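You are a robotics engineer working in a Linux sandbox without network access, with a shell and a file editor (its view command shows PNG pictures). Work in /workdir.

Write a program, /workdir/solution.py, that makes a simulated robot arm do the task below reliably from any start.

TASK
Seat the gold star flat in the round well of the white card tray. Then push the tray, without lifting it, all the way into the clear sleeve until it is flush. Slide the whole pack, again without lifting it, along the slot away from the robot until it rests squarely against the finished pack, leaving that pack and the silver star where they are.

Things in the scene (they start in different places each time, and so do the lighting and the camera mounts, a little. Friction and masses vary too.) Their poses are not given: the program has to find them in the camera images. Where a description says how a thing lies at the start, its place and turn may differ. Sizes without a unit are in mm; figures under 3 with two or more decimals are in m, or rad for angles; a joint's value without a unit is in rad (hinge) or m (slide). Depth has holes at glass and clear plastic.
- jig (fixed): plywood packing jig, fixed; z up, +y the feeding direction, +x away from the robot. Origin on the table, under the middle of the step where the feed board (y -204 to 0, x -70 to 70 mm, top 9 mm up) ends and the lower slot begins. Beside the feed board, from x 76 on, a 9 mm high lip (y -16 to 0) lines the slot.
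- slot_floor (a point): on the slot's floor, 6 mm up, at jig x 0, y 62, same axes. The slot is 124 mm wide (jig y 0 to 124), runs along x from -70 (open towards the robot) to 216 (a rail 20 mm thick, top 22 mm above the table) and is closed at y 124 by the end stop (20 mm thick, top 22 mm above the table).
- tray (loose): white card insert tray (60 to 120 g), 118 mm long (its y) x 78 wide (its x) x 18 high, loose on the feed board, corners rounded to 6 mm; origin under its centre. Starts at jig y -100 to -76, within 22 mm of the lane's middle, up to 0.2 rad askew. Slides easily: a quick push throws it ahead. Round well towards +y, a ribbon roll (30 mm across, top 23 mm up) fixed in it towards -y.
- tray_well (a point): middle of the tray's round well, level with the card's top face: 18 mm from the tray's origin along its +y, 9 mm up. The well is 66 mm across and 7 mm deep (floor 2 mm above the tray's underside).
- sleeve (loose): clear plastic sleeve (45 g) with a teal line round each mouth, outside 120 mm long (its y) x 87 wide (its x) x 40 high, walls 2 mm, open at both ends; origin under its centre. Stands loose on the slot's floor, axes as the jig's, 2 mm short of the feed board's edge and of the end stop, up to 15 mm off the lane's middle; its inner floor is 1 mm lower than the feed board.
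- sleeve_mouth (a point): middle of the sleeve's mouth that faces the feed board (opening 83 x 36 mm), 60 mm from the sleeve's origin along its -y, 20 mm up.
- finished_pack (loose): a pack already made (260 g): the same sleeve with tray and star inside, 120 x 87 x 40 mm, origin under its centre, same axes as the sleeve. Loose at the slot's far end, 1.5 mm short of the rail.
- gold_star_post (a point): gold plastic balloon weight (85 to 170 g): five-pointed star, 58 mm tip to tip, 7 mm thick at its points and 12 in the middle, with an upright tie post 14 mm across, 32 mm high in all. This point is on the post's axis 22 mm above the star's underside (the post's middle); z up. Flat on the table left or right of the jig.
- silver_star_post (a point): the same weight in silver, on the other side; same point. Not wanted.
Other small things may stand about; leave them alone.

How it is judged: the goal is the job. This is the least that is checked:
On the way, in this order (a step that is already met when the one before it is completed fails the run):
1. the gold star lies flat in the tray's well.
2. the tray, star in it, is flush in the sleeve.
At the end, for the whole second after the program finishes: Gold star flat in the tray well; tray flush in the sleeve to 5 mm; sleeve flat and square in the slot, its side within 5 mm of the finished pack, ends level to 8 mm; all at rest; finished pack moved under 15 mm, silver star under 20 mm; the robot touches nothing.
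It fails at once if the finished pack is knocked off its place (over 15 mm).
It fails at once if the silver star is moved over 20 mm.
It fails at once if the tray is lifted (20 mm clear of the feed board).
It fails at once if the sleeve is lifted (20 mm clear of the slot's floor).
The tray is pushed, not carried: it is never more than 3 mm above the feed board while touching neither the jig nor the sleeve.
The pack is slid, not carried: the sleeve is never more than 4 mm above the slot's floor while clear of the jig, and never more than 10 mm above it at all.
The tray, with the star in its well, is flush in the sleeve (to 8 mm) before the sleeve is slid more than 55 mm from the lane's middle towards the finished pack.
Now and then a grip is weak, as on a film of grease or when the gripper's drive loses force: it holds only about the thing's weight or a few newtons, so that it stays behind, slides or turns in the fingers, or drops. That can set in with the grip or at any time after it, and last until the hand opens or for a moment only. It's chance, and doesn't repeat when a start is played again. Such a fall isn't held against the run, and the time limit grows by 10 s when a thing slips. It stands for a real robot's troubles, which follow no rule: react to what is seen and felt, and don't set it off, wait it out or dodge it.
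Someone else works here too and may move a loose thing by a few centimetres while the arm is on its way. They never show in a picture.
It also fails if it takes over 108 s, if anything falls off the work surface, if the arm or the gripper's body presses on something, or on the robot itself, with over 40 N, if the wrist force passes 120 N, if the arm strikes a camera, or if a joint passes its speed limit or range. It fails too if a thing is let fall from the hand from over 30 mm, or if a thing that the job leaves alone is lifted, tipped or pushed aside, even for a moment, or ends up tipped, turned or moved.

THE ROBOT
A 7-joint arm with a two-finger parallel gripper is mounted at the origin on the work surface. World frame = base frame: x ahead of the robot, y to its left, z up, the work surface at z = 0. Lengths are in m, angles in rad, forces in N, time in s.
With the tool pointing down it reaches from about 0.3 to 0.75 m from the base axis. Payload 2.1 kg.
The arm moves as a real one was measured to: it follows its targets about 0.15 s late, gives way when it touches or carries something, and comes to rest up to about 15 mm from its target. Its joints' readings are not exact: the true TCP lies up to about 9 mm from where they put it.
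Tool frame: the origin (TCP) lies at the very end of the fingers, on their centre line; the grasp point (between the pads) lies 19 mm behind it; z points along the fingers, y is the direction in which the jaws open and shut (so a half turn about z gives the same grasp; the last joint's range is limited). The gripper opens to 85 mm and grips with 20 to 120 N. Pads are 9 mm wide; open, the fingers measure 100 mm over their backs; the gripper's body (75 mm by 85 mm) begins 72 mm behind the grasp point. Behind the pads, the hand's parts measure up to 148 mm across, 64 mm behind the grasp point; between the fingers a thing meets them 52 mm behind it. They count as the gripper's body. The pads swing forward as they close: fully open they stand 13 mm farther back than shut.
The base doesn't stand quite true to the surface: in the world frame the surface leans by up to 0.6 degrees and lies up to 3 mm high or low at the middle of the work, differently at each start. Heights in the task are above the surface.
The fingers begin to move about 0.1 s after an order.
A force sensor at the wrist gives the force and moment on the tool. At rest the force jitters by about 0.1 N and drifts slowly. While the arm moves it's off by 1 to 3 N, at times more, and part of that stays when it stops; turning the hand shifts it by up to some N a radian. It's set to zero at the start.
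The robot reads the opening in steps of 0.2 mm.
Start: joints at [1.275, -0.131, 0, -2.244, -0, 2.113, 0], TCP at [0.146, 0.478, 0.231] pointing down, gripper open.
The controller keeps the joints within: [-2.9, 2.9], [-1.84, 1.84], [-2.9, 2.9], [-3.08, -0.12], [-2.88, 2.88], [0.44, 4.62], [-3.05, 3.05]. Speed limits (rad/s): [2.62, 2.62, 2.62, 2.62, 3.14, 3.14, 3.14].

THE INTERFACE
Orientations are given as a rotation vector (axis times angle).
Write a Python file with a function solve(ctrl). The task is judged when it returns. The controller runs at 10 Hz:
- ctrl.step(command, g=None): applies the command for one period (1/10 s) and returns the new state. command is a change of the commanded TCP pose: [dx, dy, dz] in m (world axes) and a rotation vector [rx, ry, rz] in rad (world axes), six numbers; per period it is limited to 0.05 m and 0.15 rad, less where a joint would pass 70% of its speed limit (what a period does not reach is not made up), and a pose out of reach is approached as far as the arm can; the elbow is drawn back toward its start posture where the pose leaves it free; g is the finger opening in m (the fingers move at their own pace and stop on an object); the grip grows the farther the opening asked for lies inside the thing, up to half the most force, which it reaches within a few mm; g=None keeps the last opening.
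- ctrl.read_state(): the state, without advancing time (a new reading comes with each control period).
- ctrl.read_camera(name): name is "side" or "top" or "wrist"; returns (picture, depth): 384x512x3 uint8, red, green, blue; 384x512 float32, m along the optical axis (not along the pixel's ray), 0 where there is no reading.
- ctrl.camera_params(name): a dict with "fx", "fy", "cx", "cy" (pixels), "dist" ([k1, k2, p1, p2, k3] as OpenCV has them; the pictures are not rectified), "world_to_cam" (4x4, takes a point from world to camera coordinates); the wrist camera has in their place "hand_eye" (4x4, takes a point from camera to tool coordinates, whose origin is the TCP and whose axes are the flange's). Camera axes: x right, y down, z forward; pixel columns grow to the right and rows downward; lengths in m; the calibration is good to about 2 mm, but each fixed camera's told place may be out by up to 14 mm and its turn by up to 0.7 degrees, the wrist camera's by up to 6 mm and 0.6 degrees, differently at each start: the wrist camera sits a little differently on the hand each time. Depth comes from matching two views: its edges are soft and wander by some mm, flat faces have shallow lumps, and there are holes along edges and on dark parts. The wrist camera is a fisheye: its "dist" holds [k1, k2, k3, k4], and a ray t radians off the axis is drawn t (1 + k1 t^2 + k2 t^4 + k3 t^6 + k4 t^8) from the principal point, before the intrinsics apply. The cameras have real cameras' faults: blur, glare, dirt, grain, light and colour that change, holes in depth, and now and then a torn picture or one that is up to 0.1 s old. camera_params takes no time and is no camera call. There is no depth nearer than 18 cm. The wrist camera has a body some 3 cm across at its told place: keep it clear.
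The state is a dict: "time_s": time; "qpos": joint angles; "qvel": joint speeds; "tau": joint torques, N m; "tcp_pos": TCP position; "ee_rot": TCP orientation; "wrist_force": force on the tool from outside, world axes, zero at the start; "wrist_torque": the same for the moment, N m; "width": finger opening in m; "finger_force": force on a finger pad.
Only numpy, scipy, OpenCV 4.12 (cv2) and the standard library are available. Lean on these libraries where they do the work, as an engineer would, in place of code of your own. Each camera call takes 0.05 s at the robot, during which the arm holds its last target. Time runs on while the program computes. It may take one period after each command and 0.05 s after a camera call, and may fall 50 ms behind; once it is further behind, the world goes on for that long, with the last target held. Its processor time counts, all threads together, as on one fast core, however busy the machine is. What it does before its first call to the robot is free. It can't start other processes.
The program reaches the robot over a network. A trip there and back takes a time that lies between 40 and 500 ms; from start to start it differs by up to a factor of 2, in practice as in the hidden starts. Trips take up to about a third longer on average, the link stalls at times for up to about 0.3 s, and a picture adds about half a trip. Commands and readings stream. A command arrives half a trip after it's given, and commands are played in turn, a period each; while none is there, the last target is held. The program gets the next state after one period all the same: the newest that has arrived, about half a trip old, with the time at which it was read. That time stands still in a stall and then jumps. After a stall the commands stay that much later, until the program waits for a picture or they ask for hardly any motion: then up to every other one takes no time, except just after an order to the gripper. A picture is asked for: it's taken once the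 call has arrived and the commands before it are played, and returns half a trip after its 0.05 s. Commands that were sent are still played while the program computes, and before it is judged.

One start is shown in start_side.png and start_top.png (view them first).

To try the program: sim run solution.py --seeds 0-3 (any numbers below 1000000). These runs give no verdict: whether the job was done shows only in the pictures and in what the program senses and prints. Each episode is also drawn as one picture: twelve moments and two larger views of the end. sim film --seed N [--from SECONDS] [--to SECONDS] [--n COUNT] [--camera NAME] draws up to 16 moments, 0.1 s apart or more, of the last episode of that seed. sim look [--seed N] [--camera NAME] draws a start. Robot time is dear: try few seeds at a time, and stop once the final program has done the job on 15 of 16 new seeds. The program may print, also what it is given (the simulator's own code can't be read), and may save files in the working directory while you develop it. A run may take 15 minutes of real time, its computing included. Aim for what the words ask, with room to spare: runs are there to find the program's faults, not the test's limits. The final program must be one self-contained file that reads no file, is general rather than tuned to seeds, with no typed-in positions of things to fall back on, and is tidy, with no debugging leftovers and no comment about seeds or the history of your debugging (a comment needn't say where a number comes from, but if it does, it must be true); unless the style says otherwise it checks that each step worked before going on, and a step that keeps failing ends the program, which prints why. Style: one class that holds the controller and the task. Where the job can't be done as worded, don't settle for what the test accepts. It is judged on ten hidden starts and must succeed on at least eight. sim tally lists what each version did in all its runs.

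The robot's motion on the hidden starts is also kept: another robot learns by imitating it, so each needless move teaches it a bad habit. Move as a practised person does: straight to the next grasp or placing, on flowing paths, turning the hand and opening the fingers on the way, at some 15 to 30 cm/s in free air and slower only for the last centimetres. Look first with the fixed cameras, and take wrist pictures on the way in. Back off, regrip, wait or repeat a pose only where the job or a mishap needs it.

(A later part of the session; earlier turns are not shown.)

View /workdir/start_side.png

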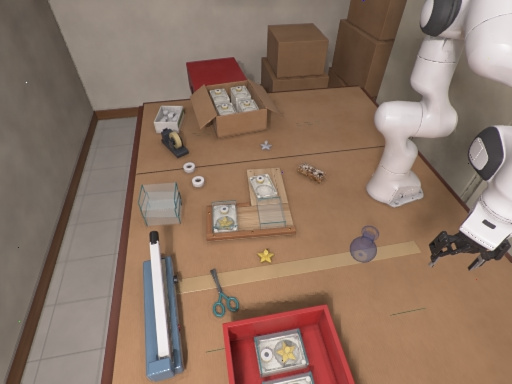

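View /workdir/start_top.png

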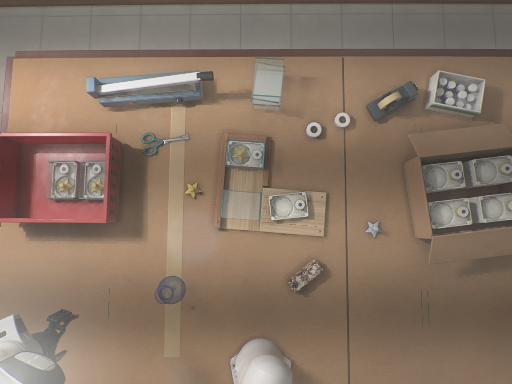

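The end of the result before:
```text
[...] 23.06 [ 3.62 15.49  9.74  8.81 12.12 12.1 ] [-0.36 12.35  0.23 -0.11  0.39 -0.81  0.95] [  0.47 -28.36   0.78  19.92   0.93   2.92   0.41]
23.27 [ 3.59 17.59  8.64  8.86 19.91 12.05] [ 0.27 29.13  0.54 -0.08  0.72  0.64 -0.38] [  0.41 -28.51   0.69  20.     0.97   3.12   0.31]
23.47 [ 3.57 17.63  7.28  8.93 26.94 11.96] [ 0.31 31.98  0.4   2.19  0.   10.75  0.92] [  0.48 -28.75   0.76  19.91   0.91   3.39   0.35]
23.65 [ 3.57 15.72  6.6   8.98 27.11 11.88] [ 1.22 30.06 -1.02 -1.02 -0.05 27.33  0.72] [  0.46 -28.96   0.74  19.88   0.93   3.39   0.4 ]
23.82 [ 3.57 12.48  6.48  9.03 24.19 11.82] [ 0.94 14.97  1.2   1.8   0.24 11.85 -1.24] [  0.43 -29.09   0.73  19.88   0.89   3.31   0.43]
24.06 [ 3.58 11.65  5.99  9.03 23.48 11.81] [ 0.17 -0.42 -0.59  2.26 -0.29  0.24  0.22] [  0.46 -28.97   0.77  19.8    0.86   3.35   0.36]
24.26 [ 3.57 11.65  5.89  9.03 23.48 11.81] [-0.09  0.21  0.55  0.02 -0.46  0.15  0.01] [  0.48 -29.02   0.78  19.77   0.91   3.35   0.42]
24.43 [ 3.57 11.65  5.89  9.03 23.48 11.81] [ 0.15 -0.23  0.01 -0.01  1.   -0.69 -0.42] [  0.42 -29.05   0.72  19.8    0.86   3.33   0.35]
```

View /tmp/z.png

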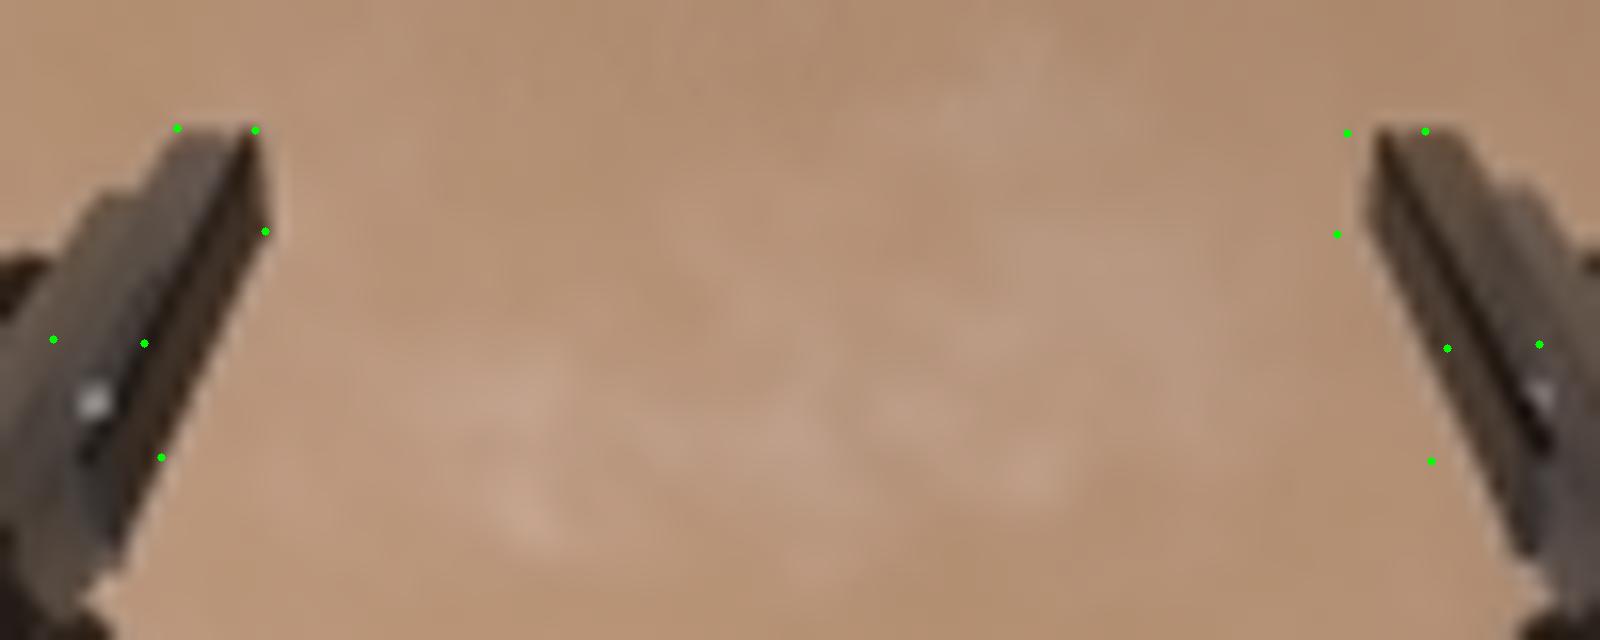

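```bash
cd /workdir; cat > solution.py <<'E'
"""Seat the gold star in the tray, push the tray into the sleeve, slide the pack home.

Things are found by fitting their known outlines to the pictures: roughly with the top
camera, then exactly with the wrist camera. All planning is done in the table frame, which
is the world frame laid onto the table as the last picture saw it. A thing's pose is
(x, y, yaw) and the hand's pose (x, y, z, yaw). At yaw 0 the jaws open along y and the
wrist camera is on the robot's side of the hand. Units are m, rad, s and N.
"""
from collections import deque
from types import SimpleNamespace

import cv2
import numpy as np
from scipy.optimize import least_squares
from scipy.spatial.transform import Rotation

# The job's dimensions; heights are above the table.
BOARD_Z, SLOT_Z = 0.009, 0.006
TRAY_WIDTH, TRAY_LENGTH, RIM_Z = 0.078, 0.118, 0.027
WELL_Y, WELL_RADIUS, WELL_Z = 0.018, 0.033, 0.011
ROLL_Y, ROLL_DIAMETER, ROLL_Z, ROLL_CORE_RADIUS = -0.035, 0.030, 0.032, 0.005
SLEEVE_WIDTH, SLEEVE_LENGTH, ROOF_Z = 0.087, 0.120, 0.046
PACK_X = 0.171
STAR_RADIUS, STAR_WAIST, STAR_EDGE, STAR_MEAN_TOP = 0.029, 0.013, 0.007, 0.009
POST_DIAMETER = 0.014

# The robot.
PERIOD = 0.1
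LINKS = [(0, 0.333, 0), (0, 0, -1), (0, 0.316, 1), (0.0825, 0, 1),
         (-0.0825, 0.384, -1), (0, 0, 1), (0.088, 0, 1)]  # a, d, alpha in quarter turns
JOINT_PLAY = np.array([0.004, 0.010, 0.004, 0.008, 0.018, 0.021, 0.015])
DOWN = Rotation.from_rotvec([np.pi, 0, 0])
PAD_HALF_WIDTH = 0.0045
WORK_CENTRE = np.array([0.52, 0.0, 0.0])  # middle of the arm's reach

# How the job is done.
FAST, BRISK, SLOW, CREEP, TURN_RATE = 0.28, 0.15, 0.07, 0.035, 1.2
TRANSIT_Z, HOVER_Z, ROLL_GRIP_Z, PUSH_Z = 0.17, 0.078, 0.0225, 0.014
POST_GRIP_Z = 0.016
OPEN, SPREAD = 0.046, 0.060
NOSE_IN = 0.022  # the tray is steered in this far; the star's post is then still outside
BUMP_FORCE = 10.0
TRIES = 4
TIME_LIMIT = 104.0


# ---------------------------------------------------------------------------- geometry

def wrap(angle):
    return (angle + np.pi) % (2 * np.pi) - np.pi


def turned(xy, angle):
    c, s = np.cos(angle), np.sin(angle)
    return np.asarray(xy) @ np.array([[c, s], [-s, c]])


def compose(frame, x, y, yaw=0.0):
    """The pose that lies at (x, y, yaw) in a frame."""
    return np.r_[frame[:2] + turned([x, y], frame[2]), frame[2] + yaw]


def relative(frame, pose):
    """A pose as seen from a frame."""
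    return np.r_[turned(pose[:2] - frame[:2], -frame[2]), wrap(pose[2] - frame[2])]


def at_height(pose, z):
    return np.array([pose[0], pose[1], z, pose[2]])


def rigid(rotation, position):
    matrix = np.eye(4)
    matrix[:3, :3], matrix[:3, 3] = rotation.as_matrix(), position
    return matrix


def moved(matrix, points):
    return points @ matrix[:3, :3].T + matrix[:3, 3]


def jacobian(joints, tcp):
    frame, axes, origins = np.eye(4), [], []
    for (a, d, alpha), angle in zip(LINKS, joints):
        twist = Rotation.from_rotvec([alpha * np.pi / 2, 0, 0])
        frame = frame @ rigid(twist * Rotation.from_rotvec([0, 0, angle]), twist.apply([a, 0, d]))
        axes.append(frame[:3, 2])
        origins.append(frame[:3, 3])
    return np.vstack([np.cross(axes, tcp - np.array(origins)).T, np.transpose(axes)])


def tip_setback(opening):
    """How far the fingertips stand behind the TCP."""
    return 0.013 * (opening / 0.085) ** 2.7


def outline(corners, bottom, top, margin=0.0, spacing=0.003):
    """Edge samples of an upright prism whose corners run anticlockwise.

    Each row is x, y, outward normal (2), bottom, top. `bottom` may differ from side to side.
    """
    rows = []
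    sides = zip(corners, np.roll(corners, -1, axis=0), np.broadcast_to(bottom, len(corners)))
    for start, end, low in sides:
        length = np.linalg.norm(end - start)
        along = (end - start) / length
        count = max(1, round((length - 2 * margin) / spacing))
        for distance in margin + (np.arange(count) + 0.5) / count * (length - 2 * margin):
            rows.append([*(start + distance * along), along[1], -along[0], low, top])
    return np.array(rows)


def rectangle(width, length):
    return np.array([[1, -1], [1, 1], [-1, 1], [-1, -1]]) * [width / 2, length / 2]


def rosette(radii, count):
    angles = np.arange(count) * 2 * np.pi / count
    return np.resize(radii, count)[:, None] * np.c_[np.cos(angles), np.sin(angles)]


TRAY = outline(rectangle(TRAY_WIDTH, TRAY_LENGTH), BOARD_Z, RIM_Z, margin=0.006)
SLEEVE = outline(rectangle(SLEEVE_WIDTH, SLEEVE_LENGTH), [SLOT_Z, ROOF_Z] * 2, ROOF_Z, margin=0.003)
STAR = outline(rosette([STAR_RADIUS, STAR_WAIST], 10), 0.0, STAR_EDGE, margin=0.003, spacing=0.002)
ROLL_CORE = outline(rosette([ROLL_CORE_RADIUS], 16), ROLL_Z, ROLL_Z)


# ------------------------------------------------------------------------------ vision

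def project(view, points):
    """Pixels of table-frame points."""
    local = moved(np.linalg.inv(view.pose), points.reshape(-1, 1, 3))
    lens = cv2.fisheye if view.lens.fisheye else cv2
    pixels = lens.projectPoints(local, np.zeros(3), np.zeros(3), view.lens.matrix, view.lens.dist)[0]
    return pixels.reshape(*points.shape[:-1], 2).astype(np.float32)


def sample(image, pixels):
    return cv2.remap(image, pixels, None, cv2.INTER_LINEAR)


def plan_view(view, centre, z, cells, cell):
    """The pixel seen at each cell of a level square grid; rows run along y, columns along x."""
    to_camera = np.linalg.inv(view.pose)
    corner = moved(to_camera, np.r_[centre - cells // 2 * cell, z])
    homography = np.linalg.inv(np.c_[to_camera[:3, :2] * cell, corner])
    lens = cv2.fisheye if view.lens.fisheye else cv2
    maps = lens.initUndistortRectifyMap(view.lens.matrix, view.lens.dist, np.eye(3), homography,
                                        (cells, cells), cv2.CV_32FC1)
    return cv2.merge(maps)


def silhouette(view, shape, pose, lift):
    """The edge points of a shape that bound it as seen from the camera, and their normals."""
    xy, normals = turned(shape[:, :2], pose[2]) + pose[:2], turned(shape[:, 2:4], pose[2])
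    facing = np.sum(normals * (view.pose[:2, 3] - xy), axis=1) > 0
    return np.c_[xy, np.where(facing, shape[:, 4], shape[:, 5]) + lift], normals


def search(view, image, shape, guess, reach, turn, contrast, lift=0.0):
    """Best pose of a bright shape within `reach` and `turn` of a guess, and its score (0 to 1)."""
    cell = 0.0015 if view.lens.fisheye else 0.003
    radius = np.linalg.norm(shape[:, :2], axis=1).max()
    half, slack = int(radius * 1.1 / cell) + 12, int(reach / cell)
    eye, level = view.pose[:3, 3], shape[:, 5].max() + lift
    pixels = plan_view(view, guess[:2], level, 2 * (half + slack) + 1, cell)
    plan = cv2.GaussianBlur(sample(image, pixels), (0, 0), 0.8)
    slope = cv2.merge([cv2.Sobel(plan, -1, 1, 0, scale=0.5), cv2.Sobel(plan, -1, 0, 1, scale=0.5)])
    strength = np.sqrt(slope[..., 0] ** 2 + slope[..., 1] ** 2 + contrast ** 2)
    slope *= (sample(view.clear, pixels) / strength)[..., None]
    best, steps = (guess, 0.0), int(np.ceil(turn * radius / (2 * cell)))
    for yaw in guess[2] + np.linspace(-turn, turn, 2 * steps + 1):
        points, normals = silhouette(view, shape, np.r_[guess[:2], yaw], lift)
        flat = eye + (points - eye) * (eye[2] - level) / (eye[2] - points[:, 2:])
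        column, row = np.clip(np.round((flat[:, :2] - guess[:2]) / cell).astype(int), -half, half).T
        template = np.zeros((2 * half + 1, 2 * half + 1, 2), np.float32)
        np.add.at(template, (row + half, column + half), -normals / len(shape))
        _, score, _, place = cv2.minMaxLoc(cv2.matchTemplate(slope, template, cv2.TM_CCORR))
        if score > best[1]:
            best = np.r_[guess[:2] + (np.array(place) - slack) * cell, yaw], score
    return best


def find_edges(view, image, points, normals, reach):
    """Along each normal: where the image falls off most steeply, and by how much."""
    offsets = np.linspace(-reach, reach, 25)
    pixels = project(view, points[:, None] + offsets[:, None] * normals[:, None])
    fall = -np.gradient(cv2.GaussianBlur(sample(image, pixels), (7, 1), 1.5), offsets, axis=1)
    peak = np.clip(fall.argmax(axis=1), 1, len(offsets) - 2)
    before, top, after = (fall[np.arange(len(fall)), peak + i] for i in (-1, 0, 1))
    shift = 0.5 * (before - after) / np.minimum(before - 2 * top + after, -1e-6)
    seen = (sample(view.clear, pixels)[:, 6:-6].min(axis=1) > 0.9) & (np.abs(shift) <= 0.5)
    return offsets[peak] + shift * (offsets[1] - offsets[0]), np.where(seen, np.maximum(top, 0), 0)


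def solve_offsets(design, offsets, strength):
    """The robust least-squares correction that explains measured edge offsets."""
    weight = np.minimum(strength / (np.percentile(strength, 70) + 1e-6), 1.0)
    fit = least_squares(lambda x: np.r_[weight * (design @ x - offsets * 1e3), 0.05 * x],
                        np.zeros(design.shape[1]),
                        lambda x: np.r_[weight[:, None] * design, 0.05 * np.eye(len(x))],
                        loss="cauchy", f_scale=0.6, xtol=1e-3, ftol=1e-4)
    return fit.x / 1e3


def refine(view, image, shape, pose, lift=0.0):
    """Fit a bright shape's pose to its edges, to a fraction of a pixel."""
    radius = np.linalg.norm(shape[:, :2], axis=1).max()
    for reach in (0.005, 0.003) if view.lens.fisheye else (0.007, 0.005):
        points, normals = silhouette(view, shape, pose, lift)
        edges = find_edges(view, image, points, np.c_[normals, np.zeros(len(shape))], reach)
        lever = np.sum(turned(points[:, :2] - pose[:2], np.pi / 2) * normals, axis=1)
        pose = pose + solve_offsets(np.c_[normals, lever / radius], *edges) / [1, 1, radius]
    return pose


def locate(view, image, shape, guess, reach, turn, contrast, least=0.3, lift=0.0):
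    """The exact pose of a bright shape near a guess, or None if it is not seen there."""
    pose, score = search(view, image, shape, guess, reach, turn, contrast, lift)
    return refine(view, image, shape, pose, lift) if score >= least else None


def fit_table(points, anchor):
    """The table frame that keeps the x and y of an anchor point, from world points of a scene."""
    design = np.c_[points[:, :2] - anchor[:2], np.ones(len(points))]
    plane = np.array([0.0, 0.0, np.percentile(points[:, 2], 30)])
    for band in (0.02, 0.01, 0.005, 0.003, 0.003, 0.002):
        above = points[:, 2] - design @ plane
        flat = (above < band) & (above > -2 * band)
        plane = np.linalg.lstsq(design[flat], points[flat, 2], rcond=None)[0]
    lean = Rotation.from_rotvec([plane[1], -plane[0], 0])
    return rigid(lean, anchor - lean.apply([anchor[0], anchor[1], anchor[2] - plane[2]]))


# -------------------------------------------------------------------------------- task

class PackingJob:
    """The controller, what is known of the scene, and the steps of the job."""

    def __init__(self, ctrl):
        self.ctrl = ctrl
        self.lenses = {name: self.read_lens(name) for name in ("top", "side", "wrist")}
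        self.hand_eye = np.array(ctrl.camera_params("wrist")["hand_eye"])
        self.state = ctrl.read_state()
        self.table = np.eye(4)
        self.target = self.hand()
        self.sent = self.aim = self.state["tcp_pos"].copy(), Rotation.from_rotvec(self.state["ee_rot"])
        self.play, self.trim, self.error = np.zeros(7), np.zeros(3), np.zeros(3)
        self.history = deque([(self.aim[0], self.trim)] * 14, maxlen=14)
        self.delay = 0.4
        self.star = self.tray = self.sleeve = self.pack = self.obstacles = None
        self.star_z = 0.0

    def run(self):
        self.repeat(self.calibrate_wrist_camera, "the wrist camera does not see the fingertips")
        self.repeat(self.survey, "the top camera does not show the jig, the tray and the gold star")
        self.repeat(self.seat_star, "the gold star could not be seated in the well")
        self.repeat(self.insert_tray, "the tray could not be pushed flush into the sleeve")
        self.repeat(self.slide_pack, "the pack could not be slid against the finished pack")

    def repeat(self, attempt, failure):
        """Run a step, which returns None on success or else what went wrong, until it works."""
        for number in range(TRIES):
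            trouble = attempt(retry=number > 0)
            if trouble is None:
                return
            print(f"{self.state['time_s']:.1f} s: {trouble}")
        raise RuntimeError(failure)

    # ------------------------------------------------------------------------- motion

    def hand(self):
        """The measured pose of the hand."""
        pose = np.linalg.inv(self.table) @ self.tool()
        return np.r_[pose[:3, 3], wrap(np.arctan2(pose[1, 0], pose[0, 0]) + 0.4) - 0.4]

    def tool(self):
        return rigid(Rotation.from_rotvec(self.state["ee_rot"]), self.state["tcp_pos"])

    def step(self, target, opening=None, free=(1, 1, 1)):
        """Command one period. Each joint is led by its friction play in the way it is to turn."""
        if self.state["time_s"] > TIME_LIMIT:
            raise RuntimeError("the time is up")
        self.target = np.array(target)
        position = moved(self.table, self.target[:3])
        rotation = Rotation.from_matrix(self.table[:3, :3]) * Rotation.from_rotvec([0, 0, target[3]]) * DOWN
        aim = position + self.trim
        jac = jacobian(self.state["qpos"], self.state["tcp_pos"])
        twist = np.r_[aim - self.aim[0], (rotation * self.aim[1].inv()).as_rotvec()]
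        self.play = np.clip(self.play + np.linalg.pinv(jac) @ twist / 0.001, -1, 1)
        lead = jac @ (JOINT_PLAY * self.play)
        shift = aim + lead[:3] - self.sent[0]
        turn = (Rotation.from_rotvec(lead[3:]) * rotation * self.sent[1].inv()).as_rotvec()
        shift /= max(1.0, np.linalg.norm(shift) / 0.045)
        turn /= max(1.0, np.linalg.norm(turn) / 0.145)
        self.aim = aim, rotation
        self.sent = self.sent[0] + shift, Rotation.from_rotvec(turn) * self.sent[1]
        self.history.appendleft((position, self.trim))
        last_time = self.state["time_s"]
        self.state = self.ctrl.step(np.r_[shift, turn], opening)
        if self.state["time_s"] > last_time:
            self.update_trim(np.array(free))

    def update_trim(self, free):
        """Learn the arm's offset, along the free axes, from the target it is now passing."""
        ages = np.arange(0, len(self.history) - 1, 0.1)
        past = np.array(self.history).reshape(-1, 6)
        past = np.array([np.interp(ages, np.arange(len(past)), column) for column in past.T]).T
        errors = past[:, :3] - self.state["tcp_pos"]
        cost = np.sum((errors / 0.002) ** 2, axis=1) + ((ages * PERIOD - self.delay) / 0.15) ** 2
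        now = cost[:-1].argmin()
        speed = np.linalg.norm(past[now, :3] - past[now + 1, :3]) / (0.1 * PERIOD)
        self.error = errors[now]
        if speed > 0.1:
            self.delay += 0.2 * (ages[now] * PERIOD - self.delay)
        elif np.linalg.norm(self.error * free) > 0.0004:
            self.trim = np.clip(self.trim + 0.35 * free * (past[now, 3:] + self.error - self.trim), -0.015, 0.015)

    def move(self, *legs, opening=None, free=(1, 1, 1), exact=0.0, holding=0.0):
        """Flow through legs of (hand pose, speed). False if a bump or a lost grip cut it short.

        The last `exact` metres are entered only once the hand is on track. `holding` is the
        width of what the fingers should keep hold of.
        """
        poses, times = [self.target], [0.0]
        for pose, speed in legs:
            change = pose - poses[-1]
            times.append(times[-1] + max(np.linalg.norm(change[:3]) / speed, abs(change[3]) / TURN_RATE, 1e-3))
            poses.append(pose)
        window = np.hanning(7)[1:-1]
        clock = np.arange(1 - len(window), np.ceil(times[-1] / PERIOD) + len(window)) * PERIOD
        path = np.array([np.convolve(np.interp(clock, times, column), window / window.sum(), "valid")
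                         for column in np.transpose(poses)]).T
        rest_force, patience = self.state["wrist_force"].copy(), 15
        for pose in path[1:]:
            if np.linalg.norm(pose[:3] - path[-1, :3]) < exact:
                while patience and np.linalg.norm(self.error[:2]) > 0.0015:
                    self.step(self.target, free=free)
                    patience -= 1
                exact = 0.0
            self.step(pose, opening, free)
            if np.linalg.norm(self.state["wrist_force"] - rest_force) > BUMP_FORCE:
                self.yield_to_contact()
                return False
            if self.state["width"] < holding - 0.005:
                return False
        return True

    def yield_to_contact(self):
        """Take the load off whatever the hand has run into."""
        self.trim = np.zeros(3)
        self.step(np.r_[self.hand()[:3], self.target[3]], free=(0, 0, 0))

    def settle(self, tolerance, free=(1, 1, 1), patience=12):
        """Hold the target until the hand has reached it, and return how far it is short."""
        for _ in range(patience):
            if np.linalg.norm((self.target - self.hand())[:3] * free) < tolerance:
                break
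            self.step(self.target, free=free)
        return (self.target - self.hand())[:3]

    def pause(self, periods, opening=None, free=(0, 0, 0)):
        for _ in range(periods):
            self.step(self.target, opening, free)

    def grip(self, size):
        """Close the fingers; true if they have stopped on something of this size."""
        for _ in range(20):
            width, time = self.state["width"], self.state["time_s"]
            self.pause(1, opening=0.0)
            stopped = self.state["time_s"] > time and abs(self.state["width"] - width) < 0.001
            if self.state["finger_force"] > 15 or stopped and width < OPEN - 0.005:
                break
        return abs(self.state["width"] - size) < 0.004

    def rise(self, z=HOVER_Z):
        if self.target[2] < z:
            self.move((np.r_[self.target[:2], z, self.target[3]], BRISK))

    def reachable_yaw(self, yaw, xy):
        """The nearest yaw that the last joint allows at a place."""
        bearing = np.arctan2(xy[1], xy[0])
        return bearing + np.clip(wrap(yaw - bearing + 0.4) - 0.4, -2.85, 2.85)

    def over_tray(self, y, z):
        """The hand pose on the tray's centre line: jaws across the tray, camera ahead."""
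        x, y, yaw = compose(self.tray, 0, y, -np.pi / 2)
        return np.array([x, y, z, self.reachable_yaw(yaw, self.tray)])

    # ------------------------------------------------------------------------- seeing

    def read_lens(self, name):
        params = self.ctrl.camera_params(name)
        matrix = np.array([[params["fx"], 0, params["cx"]], [0, params["fy"], params["cy"]], [0, 0, 1]])
        dist, fisheye = np.array(params["dist"], float), name == "wrist"
        pixels = np.indices((512, 384), float).T.reshape(-1, 1, 2)
        rays = (cv2.fisheye if fisheye else cv2).undistortPoints(pixels, matrix, dist).reshape(384, 512, 2)
        return SimpleNamespace(matrix=matrix, dist=dist, fisheye=fisheye, rays=np.dstack([rays, np.ones((384, 512))]),
                               mount=None if fisheye else np.linalg.inv(params["world_to_cam"]))

    def look(self, name="wrist"):
        """Take a picture. A wrist picture also renews the table frame around the hand."""
        lens = self.lenses[name]
        picture, depth = self.ctrl.read_camera(name)
        self.state = self.ctrl.read_state()
        self.history.extend([self.history[0]] * len(self.history))
        camera = self.tool() @ self.hand_eye if lens.fisheye else lens.mount
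        centre, span = (camera[:3, 3], 0.22) if lens.fisheye else (WORK_CENTRE, 0.35)
        points = moved(camera, (lens.rays[::4, ::4] * depth[::4, ::4, None])[depth[::4, ::4] > 0])
        near = np.linalg.norm(points[:, :2] - centre[:2], axis=1) < span
        table = fit_table(points[near], self.state["tcp_pos"] if lens.fisheye else centre)
        if lens.fisheye:
            self.target[:3] = moved(np.linalg.inv(table) @ self.table, self.target[:3])
            self.table = table
        red, green, blue = cv2.split(cv2.log(cv2.GaussianBlur(picture.astype(np.float32), (0, 0), 0.6) + 8))
        view = SimpleNamespace(
            lens=lens, pose=np.linalg.inv(table) @ camera, depth=depth, points=moved(np.linalg.inv(table), points),
            light=green, pale=blue - red, gold=green - 0.55 * red - 0.45 * blue, clear=np.ones_like(green),
            glass=cv2.blur((depth == 0).astype(np.float32), (3, 3)))
        if lens.fisheye:
            self.mask_hand(view)
        return view

    def mask_hand(self, view):
        """Mark the pixels that the hand hides."""
        inner, tip = self.state["width"] / 2, -tip_setback(self.state["width"])
        parts = [(0.006, inner - 0.001, inner + 0.009, tip + 0.001, tip - 0.05),
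                 (0.018, inner - 0.002, inner + 0.030, tip - 0.043, -0.075),
                 (0.020, 0.0, 0.078, -0.072, -0.10)]
        to_table = view.pose @ np.linalg.inv(self.hand_eye)
        for half_x, near_y, far_y, front, back in parts:
            for side in (-1, 1):
                box = np.array([[x, side * y, z] for x in (-half_x, half_x) for y in (near_y, far_y)
                                for z in (front, back)])
                hull = cv2.convexHull(project(view, moved(to_table, box)))
                cv2.fillConvexPoly(view.clear, np.round(hull).astype(np.int32), 0.0)
        view.clear[int(hull[..., 1].mean()):] = 0.0

    def calibrate_wrist_camera(self, retry):
        """Correct the wrist camera's told place by where it sees the open fingertips."""
        view = self.look()
        view.clear[:] = 1.0
        inner, tip = self.state["width"] / 2, -tip_setback(self.state["width"])
        rows = []
        for side in (-1, 1):
            rows += [[PAD_HALF_WIDTH, side * inner, tip - back, 0, -side, 0] for back in np.linspace(0.004, 0.034, 12)]
            rows += [[-PAD_HALF_WIDTH, side * (inner + y), tip, -1, 0, 0] for y in np.linspace(0.0015, 0.005, 6)]
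        points, normals = np.hsplit(np.array(rows), 2)

        def seen_with(shift):
            return SimpleNamespace(lens=view.lens, clear=view.clear,
                                   pose=rigid(Rotation.identity(), shift) @ self.hand_eye)

        grid = np.mgrid[-8:9:2, -8:9:2, -8:9:2].reshape(3, 1, -1).T / 1e3
        outside, inside = (sample(view.light, project(seen_with(np.zeros(3)), points + gap * normals - grid))
                           for gap in (0.002, -0.002))
        contrast = np.tanh((outside - inside) / 0.6).mean(axis=1)
        if contrast.max() < 0.3:
            return "the fingertips are not clear in the picture"
        shift = grid[contrast.argmax(), 0]
        for reach in (0.004, 0.003, 0.003):
            camera = seen_with(shift)
            edges = find_edges(camera, -cv2.exp(view.light), points, normals, reach)
            across = np.cross(points - camera.pose[:3, 3], np.where(normals[:, :1], [0, 1, 0], [0, 0, 1]))
            shift = shift + solve_offsets(-across / np.sum(across * normals, axis=1)[:, None], *edges)
        self.hand_eye = seen_with(shift).pose
        return None

    def survey(self, retry):
        """Find everything roughly with the top camera."""
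        view = self.look("top")
        first, score = search(view, view.glass, SLEEVE, WORK_CENTRE, 0.2, 0.3, 0.3)
        second, other_score = max((search(view, view.glass, SLEEVE, compose(first, side * PACK_X, 0), 0.06, 0.15, 0.3)
                                   for side in (-1, 1)), key=lambda found: found[1])
        if min(score, other_score) < 0.4:
            return "the sleeve and the finished pack are not both in sight"
        self.sleeve, self.pack = sorted((first, second), key=lambda pose: pose[0])
        self.obstacles = view.points[view.points[:, 2] > 0.06, :2]
        if not self.find_tray(view, compose(self.sleeve, 0, -0.16), 0.07, np.pi / 2):
            return "the tray is not in sight"
        self.tray = max((self.tray, compose(self.tray, 0, 0, np.pi)), key=lambda tray: self.find_roll(view, tray)[1])
        if not self.find_star(view, WORK_CENTRE, 0.42):
            return "the gold star is not in sight"
        return None

    def find_tray(self, view, guess, reach, turn):
        clear = view.clear
        if view.lens.fisheye:
            view.clear = clear * cv2.erode(self.yellowness(view) < 0.15, np.ones((5, 5))) if False else clear
        tray = locate(view, view.pale, TRAY, guess, reach, turn, 0.12)
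        if tray is not None:
            self.tray = tray
        return tray is not None

    def find_roll(self, view, tray, reach=0.004):
        """The dark core of the ribbon roll, which tells the tray's ends apart, and its score."""
        return search(view, -view.light, ROLL_CORE, compose(tray, 0, ROLL_Y), reach, 0.0, 0.15)

    def find_sleeve(self, view):
        """Renew the poses of the sleeve and, where it is in sight, of the finished pack."""
        sleeve = locate(view, view.pale, SLEEVE, self.sleeve, 0.05, 0.1, 0.12)
        pack = locate(view, view.pale, SLEEVE, self.pack, 0.04, 0.1, 0.12)
        if sleeve is not None:
            self.sleeve = sleeve
        if pack is not None:
            self.pack = pack
        return sleeve is not None

    def find_star(self, view, guess, reach, lift=0.0):
        """Find the gold star that is not under plastic, and the height it lies at."""
        bare = SimpleNamespace(**vars(view))
        bare.clear = view.clear * (cv2.blur(view.glass, (9, 9)) < 0.9)
        star, score = search(bare, view.gold, STAR, guess, reach, np.pi / 5, 0.1, lift)
        if score < 0.35:
            return False
        if view.lens.fisheye:
            arms = turned(rosette([0.016], 5), star[2]) + star[:2]
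            column, row = np.round(project(view, np.c_[arms, np.full(5, lift + STAR_MEAN_TOP)])).astype(int).T
            column, row = np.clip(column, 0, 511), np.clip(row, 0, 383)
            depth = view.depth[row, column]
            heights = moved(view.pose, view.lens.rays[row, column] * depth[:, None])[depth > 0, 2]
            found = np.median(heights) - STAR_MEAN_TOP if len(heights) else lift
            if abs(found - lift) > 0.004:
                eye = view.pose[:3, 3]
                star[:2] = eye[:2] + (star[:2] - eye[:2]) * (eye[2] - found) / (eye[2] - lift)
                lift = found
        self.star, self.star_z = refine(view, view.gold, STAR, star, lift), lift
        return True

    # ---------------------------------------------------------------------- the steps

    def seat_star(self, retry):
        """Fetch the star, lay it in the well and take the tray by its roll to see that it is in."""
        return (retry and self.look_for_star()) or self.pick_star() or self.place_star() or self.take_tray() \
            or self.check_seat()

    def look_for_star(self):
        self.pause(3, opening=OPEN)
        self.rise(0.12)
        self.pause(2)
        view = self.look()
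        if self.find_star(view, np.r_[self.target[:2], 0], 0.2):
            return None
        return None if self.find_star(self.look("side"), WORK_CENTRE, 0.42) else "the gold star is not in sight"

    def star_yaw(self):
        """A yaw for the grasp that is on the way to the tray's and keeps the hand off tall things."""
        yaws = np.linspace(self.target[3], self.over_tray(0, 0)[3], 9)
        yaws = np.r_[yaws, yaws[4] + np.linspace(-1.5, 1.5, 11)]
        yaws = yaws[np.abs(yaws) < 2.4]
        near = np.r_[self.obstacles - self.star[:2], [[1.0, 1.0]]]
        room = [np.linalg.norm(np.maximum(np.abs(turned(near, -yaw)) - [0.04, 0.07], 0), axis=1).min() for yaw in yaws]
        best = (self.target[3] + self.over_tray(0, 0)[3]) / 2
        return yaws[np.argmax(np.minimum(room, 0.05) - 0.005 * np.abs(yaws - best))]

    def pick_star(self):
        hover = np.r_[self.star[:2], self.star_z + HOVER_Z, self.star_yaw()]
        distance = np.linalg.norm(hover[:2] - self.target[:2])
        legs = [(hover, FAST)]
        if distance > 0.2:
            glide = hover + (self.target - hover) * 0.1 / distance
            legs.insert(0, (np.r_[glide[:2], TRANSIT_Z, glide[3]], FAST))
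        self.move(*legs, opening=OPEN)
        self.pause(2)
        if not self.find_star(self.look(), self.star, 0.07, self.star_z):
            return "the gold star is not where it was"
        grasp = np.r_[self.star[:2], self.star_z + POST_GRIP_Z, hover[3]]
        if not self.move((grasp + [0, 0, 0.028, 0], BRISK), (grasp, CREEP), exact=0.006):
            return "the fingers met something on the way down to the star"
        if not self.grip(POST_DIAMETER):
            return "the fingers missed the star's post"
        return None

    def place_star(self):
        hover = self.over_tray(WELL_Y, HOVER_Z)
        top = np.r_[self.target[:2], max(HOVER_Z, self.target[2] + 0.02), self.target[3]]
        if not self.move((top, BRISK), (hover, FAST), holding=POST_DIAMETER):
            return "the star slipped out of the fingers"
        self.pause(2)
        view = self.look()
        hand = self.hand()
        if not self.find_star(view, np.r_[hand[:2], 0], 0.012, hand[2] - POST_GRIP_Z):
            return "the star is not in the fingers"
        if not self.find_tray(view, self.tray, 0.06, 0.45):
            return "the tray is not where it was"
        seat = self.over_tray(WELL_Y, WELL_Z + hand[2] - self.star_z)
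        seat[:2] -= turned(self.star[:2] - hand[:2], seat[3] - hand[3])
        if not self.move((seat + [0, 0, 0.028, 0], BRISK), (seat - [0, 0, 0.002, 0], CREEP),
                         exact=0.012, holding=POST_DIAMETER):
            return "the star did not get down into the well"
        self.pause(1)
        self.pause(3, opening=OPEN)
        return None

    def take_tray(self):
        """With the open fingers astride the tray's centre line, go to the roll and grip it."""
        grasp = self.over_tray(ROLL_Y, ROLL_GRIP_Z - tip_setback(ROLL_DIAMETER))
        above = np.r_[grasp[:2], max(grasp[2], self.target[2]), grasp[3]]
        if not self.move((above, BRISK), (grasp, CREEP), opening=OPEN, exact=0.002):
            return "the fingers met something on the way to the ribbon roll"
        self.grip(ROLL_DIAMETER)
        return None

    def check_seat(self):
        view = self.look()
        if not (self.find_tray(view, self.tray, 0.05, 0.3) and self.find_sleeve(view)):
            return "the tray and the sleeve are not both in sight"
        well = compose(self.tray, 0, WELL_Y)
        if not self.find_star(view, well, 0.02, WELL_Z):
            return "the star is not in the tray"
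        points = turned(rosette([STAR_RADIUS], 5), self.star[2]) + self.star[:2] - well[:2]
        if np.linalg.norm(points, axis=1).max() > WELL_RADIUS + 0.0015 or self.star_z > WELL_Z + 0.004:
            return "the star is not flat in the well"
        return None

    def insert_tray(self, retry):
        return (retry and self.retake_tray()) or self.steer_tray() or self.push_tray()

    def retake_tray(self):
        self.pause(3, opening=OPEN)
        self.rise()
        self.pause(2)
        view = self.look()
        if not (self.find_tray(view, self.tray, 0.05, 0.6) and self.find_sleeve(view)):
            return "the tray and the sleeve are not both in sight"
        self.move((self.over_tray(ROLL_Y, 0.045), BRISK))
        return self.take_tray() or self.check_seat()

    def slide_tray(self, *legs, exact=0.0):
        """Slide the gripped tray through legs of (tray pose, speed), bearing down on it lightly."""
        hand = self.hand()
        hold = relative(self.tray, hand[[0, 1, 3]])
        z, start = hand[2] - 0.003, hand[3] - self.tray[2] - hold[2]
        path = [(at_height(compose(pose, *hold) + [0, 0, start], z), speed) for pose, speed in legs]
        arrived = self.move(*path, free=(1, 1, 0), exact=exact, holding=ROLL_DIAMETER)
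        self.tray = legs[-1][0]
        return arrived

    def steer_tray(self):
        """Square the tray up, well first like the finished pack's, and start it into the mouth."""
        if abs(self.state["width"] - ROLL_DIAMETER) > 0.004:
            return "the fingers missed the ribbon roll"
        askew = relative(self.sleeve, self.tray)[2]
        if abs(askew) > 0.5:
            swing = self.reachable_yaw(self.sleeve[2] - np.pi / 2, self.tray) - self.hand()[3]
            spot = compose(self.sleeve, 0, -SLEEVE_LENGTH / 2 - 0.088)[:2]
            legs = [(np.r_[self.tray[:2] + (spot - self.tray[:2]) * min(1, 4 * part), self.tray[2] + swing * part], SLOW)
                    for part in np.linspace(0.1, 1, 10)]
            if not self.slide_tray(*legs):
                return "the tray could not be turned round"
            self.pause(2)
            view = self.look()
            if not (self.find_tray(view, self.tray, 0.03, 0.5) and self.find_sleeve(view)):
                return "the tray did not turn with the hand"
        lane = np.r_[self.sleeve[:2], self.tray[2] - relative(self.sleeve, self.tray)[2]]
        touching = -(SLEEVE_LENGTH + TRAY_LENGTH) / 2
        if not self.slide_tray((compose(lane, 0, touching - 0.014), SLOW),
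                               (compose(lane, 0, touching + NOSE_IN), CREEP), exact=NOSE_IN + 0.003):
            return "the tray did not enter the sleeve"
        self.pause(1, free=(1, 1, 0))
        self.pause(1, opening=OPEN)
        view = self.look()
        if not (self.find_tray(view, self.tray, 0.03, 0.3) and self.find_sleeve(view)):
            return "the tray and the sleeve are not both in sight"
        x, y, yaw = relative(self.sleeve, self.tray)
        if y < touching + 0.008 or abs(x) > 0.008 or abs(yaw) > 0.1:
            return "the tray is not in the sleeve's mouth"
        return None

    def push_tray(self):
        """Step over the tray's end wall and push it with both fingers until they reach the sleeve."""
        z = PUSH_Z + 0.002 - tip_setback(OPEN)
        behind = self.over_tray(-TRAY_LENGTH / 2 - PAD_HALF_WIDTH - 0.010, z)
        over = RIM_Z + 0.012
        home = at_height(compose(self.sleeve, 0, -SLEEVE_LENGTH / 2 - PAD_HALF_WIDTH + 0.007, -np.pi / 2), z)
        if not self.move((np.r_[self.target[:2], over, self.target[3]], SLOW), (np.r_[behind[:2], over, behind[3]], 0.1),
                         (behind, SLOW), (home - np.r_[turned([0, 0.02], self.sleeve[2]), 0, 0], SLOW), (home, CREEP)):
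            pass
        self.pause(3)
        view = self.look()
        if not self.find_sleeve(view):
            return "the sleeve is not in sight"
        roll, score = self.find_roll(view, self.sleeve, 0.012)
        if score < 0.4 or abs(relative(self.sleeve, roll)[1] - ROLL_Y) > 0.003:
            return "the tray is not flush"
        return None

    def slide_pack(self, retry):
        slot = np.r_[self.pack[:2], np.arctan2(*(self.pack - self.sleeve)[1::-1])]
        slot[2] = self.sleeve[2]
        z, over = PUSH_Z - tip_setback(SPREAD), ROOF_Z + 0.016
        contact = -SLEEVE_WIDTH / 2 - PAD_HALF_WIDTH
        beside = compose(self.sleeve, contact - 0.014, 0)
        travel = relative(self.sleeve, self.pack)[0] - SLEEVE_WIDTH
        home = compose(self.sleeve, contact + travel + 0.002, 0)
        back = self.target + np.r_[turned([0, -0.016], self.sleeve[2]), 0.01, 0]
        self.move((back, SLOW), (np.r_[back[:2], over, back[3]], BRISK), (at_height(beside, over), BRISK),
                  (at_height(beside, z), SLOW), (at_height(compose(home, -0.015, 0), z), SLOW),
                  (at_height(home, z), CREEP), opening=SPREAD)
        self.settle(0.0015)
        self.move((at_height(compose(home, -0.015, 0), z + 0.005), SLOW), (at_height(compose(home, -0.03, 0), 0.1), BRISK))
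        self.pause(2)
        self.look("side")
        self.look()
        return None


def solve(ctrl):
    try:
        PackingJob(ctrl).run()
    except RuntimeError as failure:
        print(f"Stopped: {failure}")
E
cat > dev/mk.py <<'E'
"""solution.py + recorder -> dev/rec.py"""
import sys
src=open('/workdir/solution.py').read()
extra=open(sys.argv[1]).read() if len(sys.argv)>1 else ''
open('/workdir/dev/rec.py','w').write(src+'''
import pickle,time as _t,os,traceback
class Rec:
    def __init__(s,c): s.c=c;s.log=[];s.pics=[];s.ev=[];s.job=None;s.P={n:c.camera_params(n) for n in('top','side','wrist')};s.cpu=None;s.lastpic=False
    def camera_params(s,n): return s.P[n]
    def read_state(s): return s.c.read_state()
    def step(s,cmd,g=None):
        if s.lastpic: s.pics[-1]['cpu']=_t.process_time()-s.cpu
        s.lastpic=False
        st=s.c.step(cmd,g);j=s.job
        s.log.append(dict(cmd=np.array(cmd),g=g,st=st,target=j.target.copy(),table=j.table.copy(),trim=j.trim.copy(),err=j.error.copy(),play=j.play.copy(),sent=(j.sent[0].copy(),j.sent[1].as_rotvec()),aim=(j.aim[0].copy(),j.aim[1].as_rotvec()),delay=j.delay,npic=len(s.pics)))
        return st
    def read_camera(s,n):
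        if s.lastpic: s.pics[-1]['cpu']=_t.process_time()-s.cpu
        im,d=s.c.read_camera(n);j=s.job
        s.pics.append(dict(name=n,im=im,d=d,st=s.c.read_state(),k=len(s.log),cpu=0,hand_eye=j.hand_eye.copy(),know={k:np.copy(getattr(j,k)) for k in('star','star_z','tray','sleeve','pack')}));s.cpu=_t.process_time();s.lastpic=True
        return im,d
def _trace(name):
    f=getattr(PackingJob,name)
    def g(self,*a,**k):
        self.ctrl.ev.append((name,len(self.ctrl.log),len(self.ctrl.pics),self.state['time_s']));return f(self,*a,**k)
    setattr(PackingJob,name,g)
for _n in 'pick_star place_star take_tray steer_tray push_tray slide_pack grip'.split():
    if hasattr(PackingJob,_n): _trace(_n)
'''+extra+'''
def solve(ctrl):
    r=Rec(ctrl);j=r.job=PackingJob(r)
    try: j.run();print('done')
    except RuntimeError as e: print('Stopped:',e)
    except Exception: print(traceback.format_exc())
    k=len([f for f in os.listdir('/workdir/dev/data') if f.startswith('run')])
    pickle.dump(dict(P=r.P,log=r.log,pics=r.pics,ev=r.ev,know={k:np.copy(getattr(j,k)) for k in('star','star_z','tray','sleeve','pack')}),open(f'/workdir/dev/data/run{k}.pkl','wb'))
    print('run',k,'cpu',[round(p['cpu'],2) for p in r.pics],'delay %.2f'%j.delay,'handeye',np.round((j.hand_eye-r.P['wrist']['hand_eye'])[:3,3]*1e3,1))
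''')
E
cat > dev/off.py <<'E'
import sys;sys.path.insert(0,'/workdir')
import pickle,cv2,numpy as np,time
import solution as S
from solution import *
np.set_printoptions(precision=1,suppress=True,linewidth=200)
cv2.setNumThreads(1)
class Fake:
    def __init__(s,P,pic): s.P=P;s.pic=pic
    def camera_params(s,n): return s.P[n]
    def read_state(s): return s.pic['st']
    def read_camera(s,n): assert n==s.pic['name'];return s.pic['im'],s.pic['d']
def mm(p): return None if p is None else np.r_[p[:2]*1e3,np.degrees(p[2])]
def draw(view,im,items,centre=None,half=70,k=4):
    o=cv2.resize(im[...,::-1],None,fx=k,fy=k,interpolation=cv2.INTER_CUBIC)
    m=cv2.resize(view.clear,None,fx=k,fy=k)<.5;o[m]=o[m]//2+np.uint8([60,0,0])
    for shape,pose,lift in items:
        if pose is None: continue
        for u in project(view,silhouette(view,shape,pose,lift)[0]): cv2.circle(o,(int((u[0]+.5)*k),int((u[1]+.5)*k)),1,(0,0,255),-1)
    return o
E
cat > /tmp/a.py <<'E'
exec(open('dev/off.py').read())
P,log,pics=pickle.load(open('dev/data/probe0.pkl','rb'))
pics=[dict(name=n,im=im,d=d,st=s) for n,im,d,s,_ in pics]
f=Fake(P,pics[2]);j=PackingJob(f)
t=time.process_time();print(j.calibrate_wrist_camera(False),(j.hand_eye-P['wrist']['hand_eye'])[:3,3]*1e3,time.process_time()-t)
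f.pic=pics[0];t=time.process_time();print(j.survey(False),time.process_time()-t);print(mm(j.star),mm(j.tray),mm(j.sleeve),mm(j.pack))
O=[]
for p in pics[3:]:
    if p['name']!='wrist':continue
    f.pic=p;j.state=p['st'];t=time.process_time();v=j.look();t1=time.process_time()
    a=j.find_tray(v,j.tray,.06,.45);t2=time.process_time();b=j.find_sleeve(v);t3=time.process_time()
    r,sc=j.find_roll(v,j.tray,.006);r=refine(v,-v.light,ROLL_CORE,r)
    print(a,b,mm(j.tray),mm(j.sleeve),mm(j.pack),mm(relative(j.tray,r)),'%.2f'%sc,np.array([t1-t,t2-t1,t3-t2])*1e3,j.hand()[2]-j.state['tcp_pos'][2],np.degrees(j.table[2,:2]))
    O.append(draw(v,p['im'],[(TRAY,j.tray,0),(SLEEVE,j.sleeve,0),(SLEEVE,j.pack,0),(ROLL_CORE,r,0)])[200:1100,600:1600])
cv2.imwrite('/tmp/z.png',cv2.vconcat([cv2.hconcat([O[1],O[2]]),cv2.hconcat([O[3],O[5]])]))
E
python3 /tmp/a.py
```

View /tmp/z.png

```text
None [2.8 1.6 5.4] 0.031093725000000072
None 0.19152156700000011
[389.6 414.2  11.9] [439.5 -75.1 -13.1] [424. 102.   0.] [604. 108.   0.]
True True [444.2 -68.  -13.3] [424.7 113.1   1.1] [604. 108.   0.] [ -0.1 -36.1   0. ] 0.93 [ 3.9 70.2 40.1] 0.0027294907774516597 [ 1.6 -0.2]
True True [444.4 -68.9 -13. ] [424.7 112.5   1.3] [604. 108.   0.] [ -0.2 -34.9  -0. ] 0.97 [ 4.1 69.5 46.2] 0.002817048417756457 [ 1.7 -0.2]
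True False [442.2 -65.3 -13.3] [424.7 112.5   1.3] [604. 108.   0.] [  1.1 -36.3  -0. ] 0.97 [ 4.5 74.7 39.5] 0.003583084953475535 [ 1.6 -0. ]
True True [441.7 -67.1 -13.6] [423.1 111.1   1.2] [607.6 116.1   1.7] [  0.3 -33.5   0. ] 0.29 [ 4.7 73.5 48.4] 0.0035427471514456743 [ 1.  -0.3]
True True [441.7 -67.3 -13.5] [423.2 111.2   1.2] [607.9 116.9   1.7] [ -5.1 -39.3   0. ] 0.00 [ 4.4 68.  44.5] 0.0033767568969602646 [ 0.9 -0.3]
True True [443.9 -68.5 -12.7] [423.2 111.1   0.7] [606.4 114.4   2. ] [ -1.4 -38.9   0. ] 0.63 [ 3.5 68.9 48.6] 0.0035179568453339582 [1.2 0.4]
```

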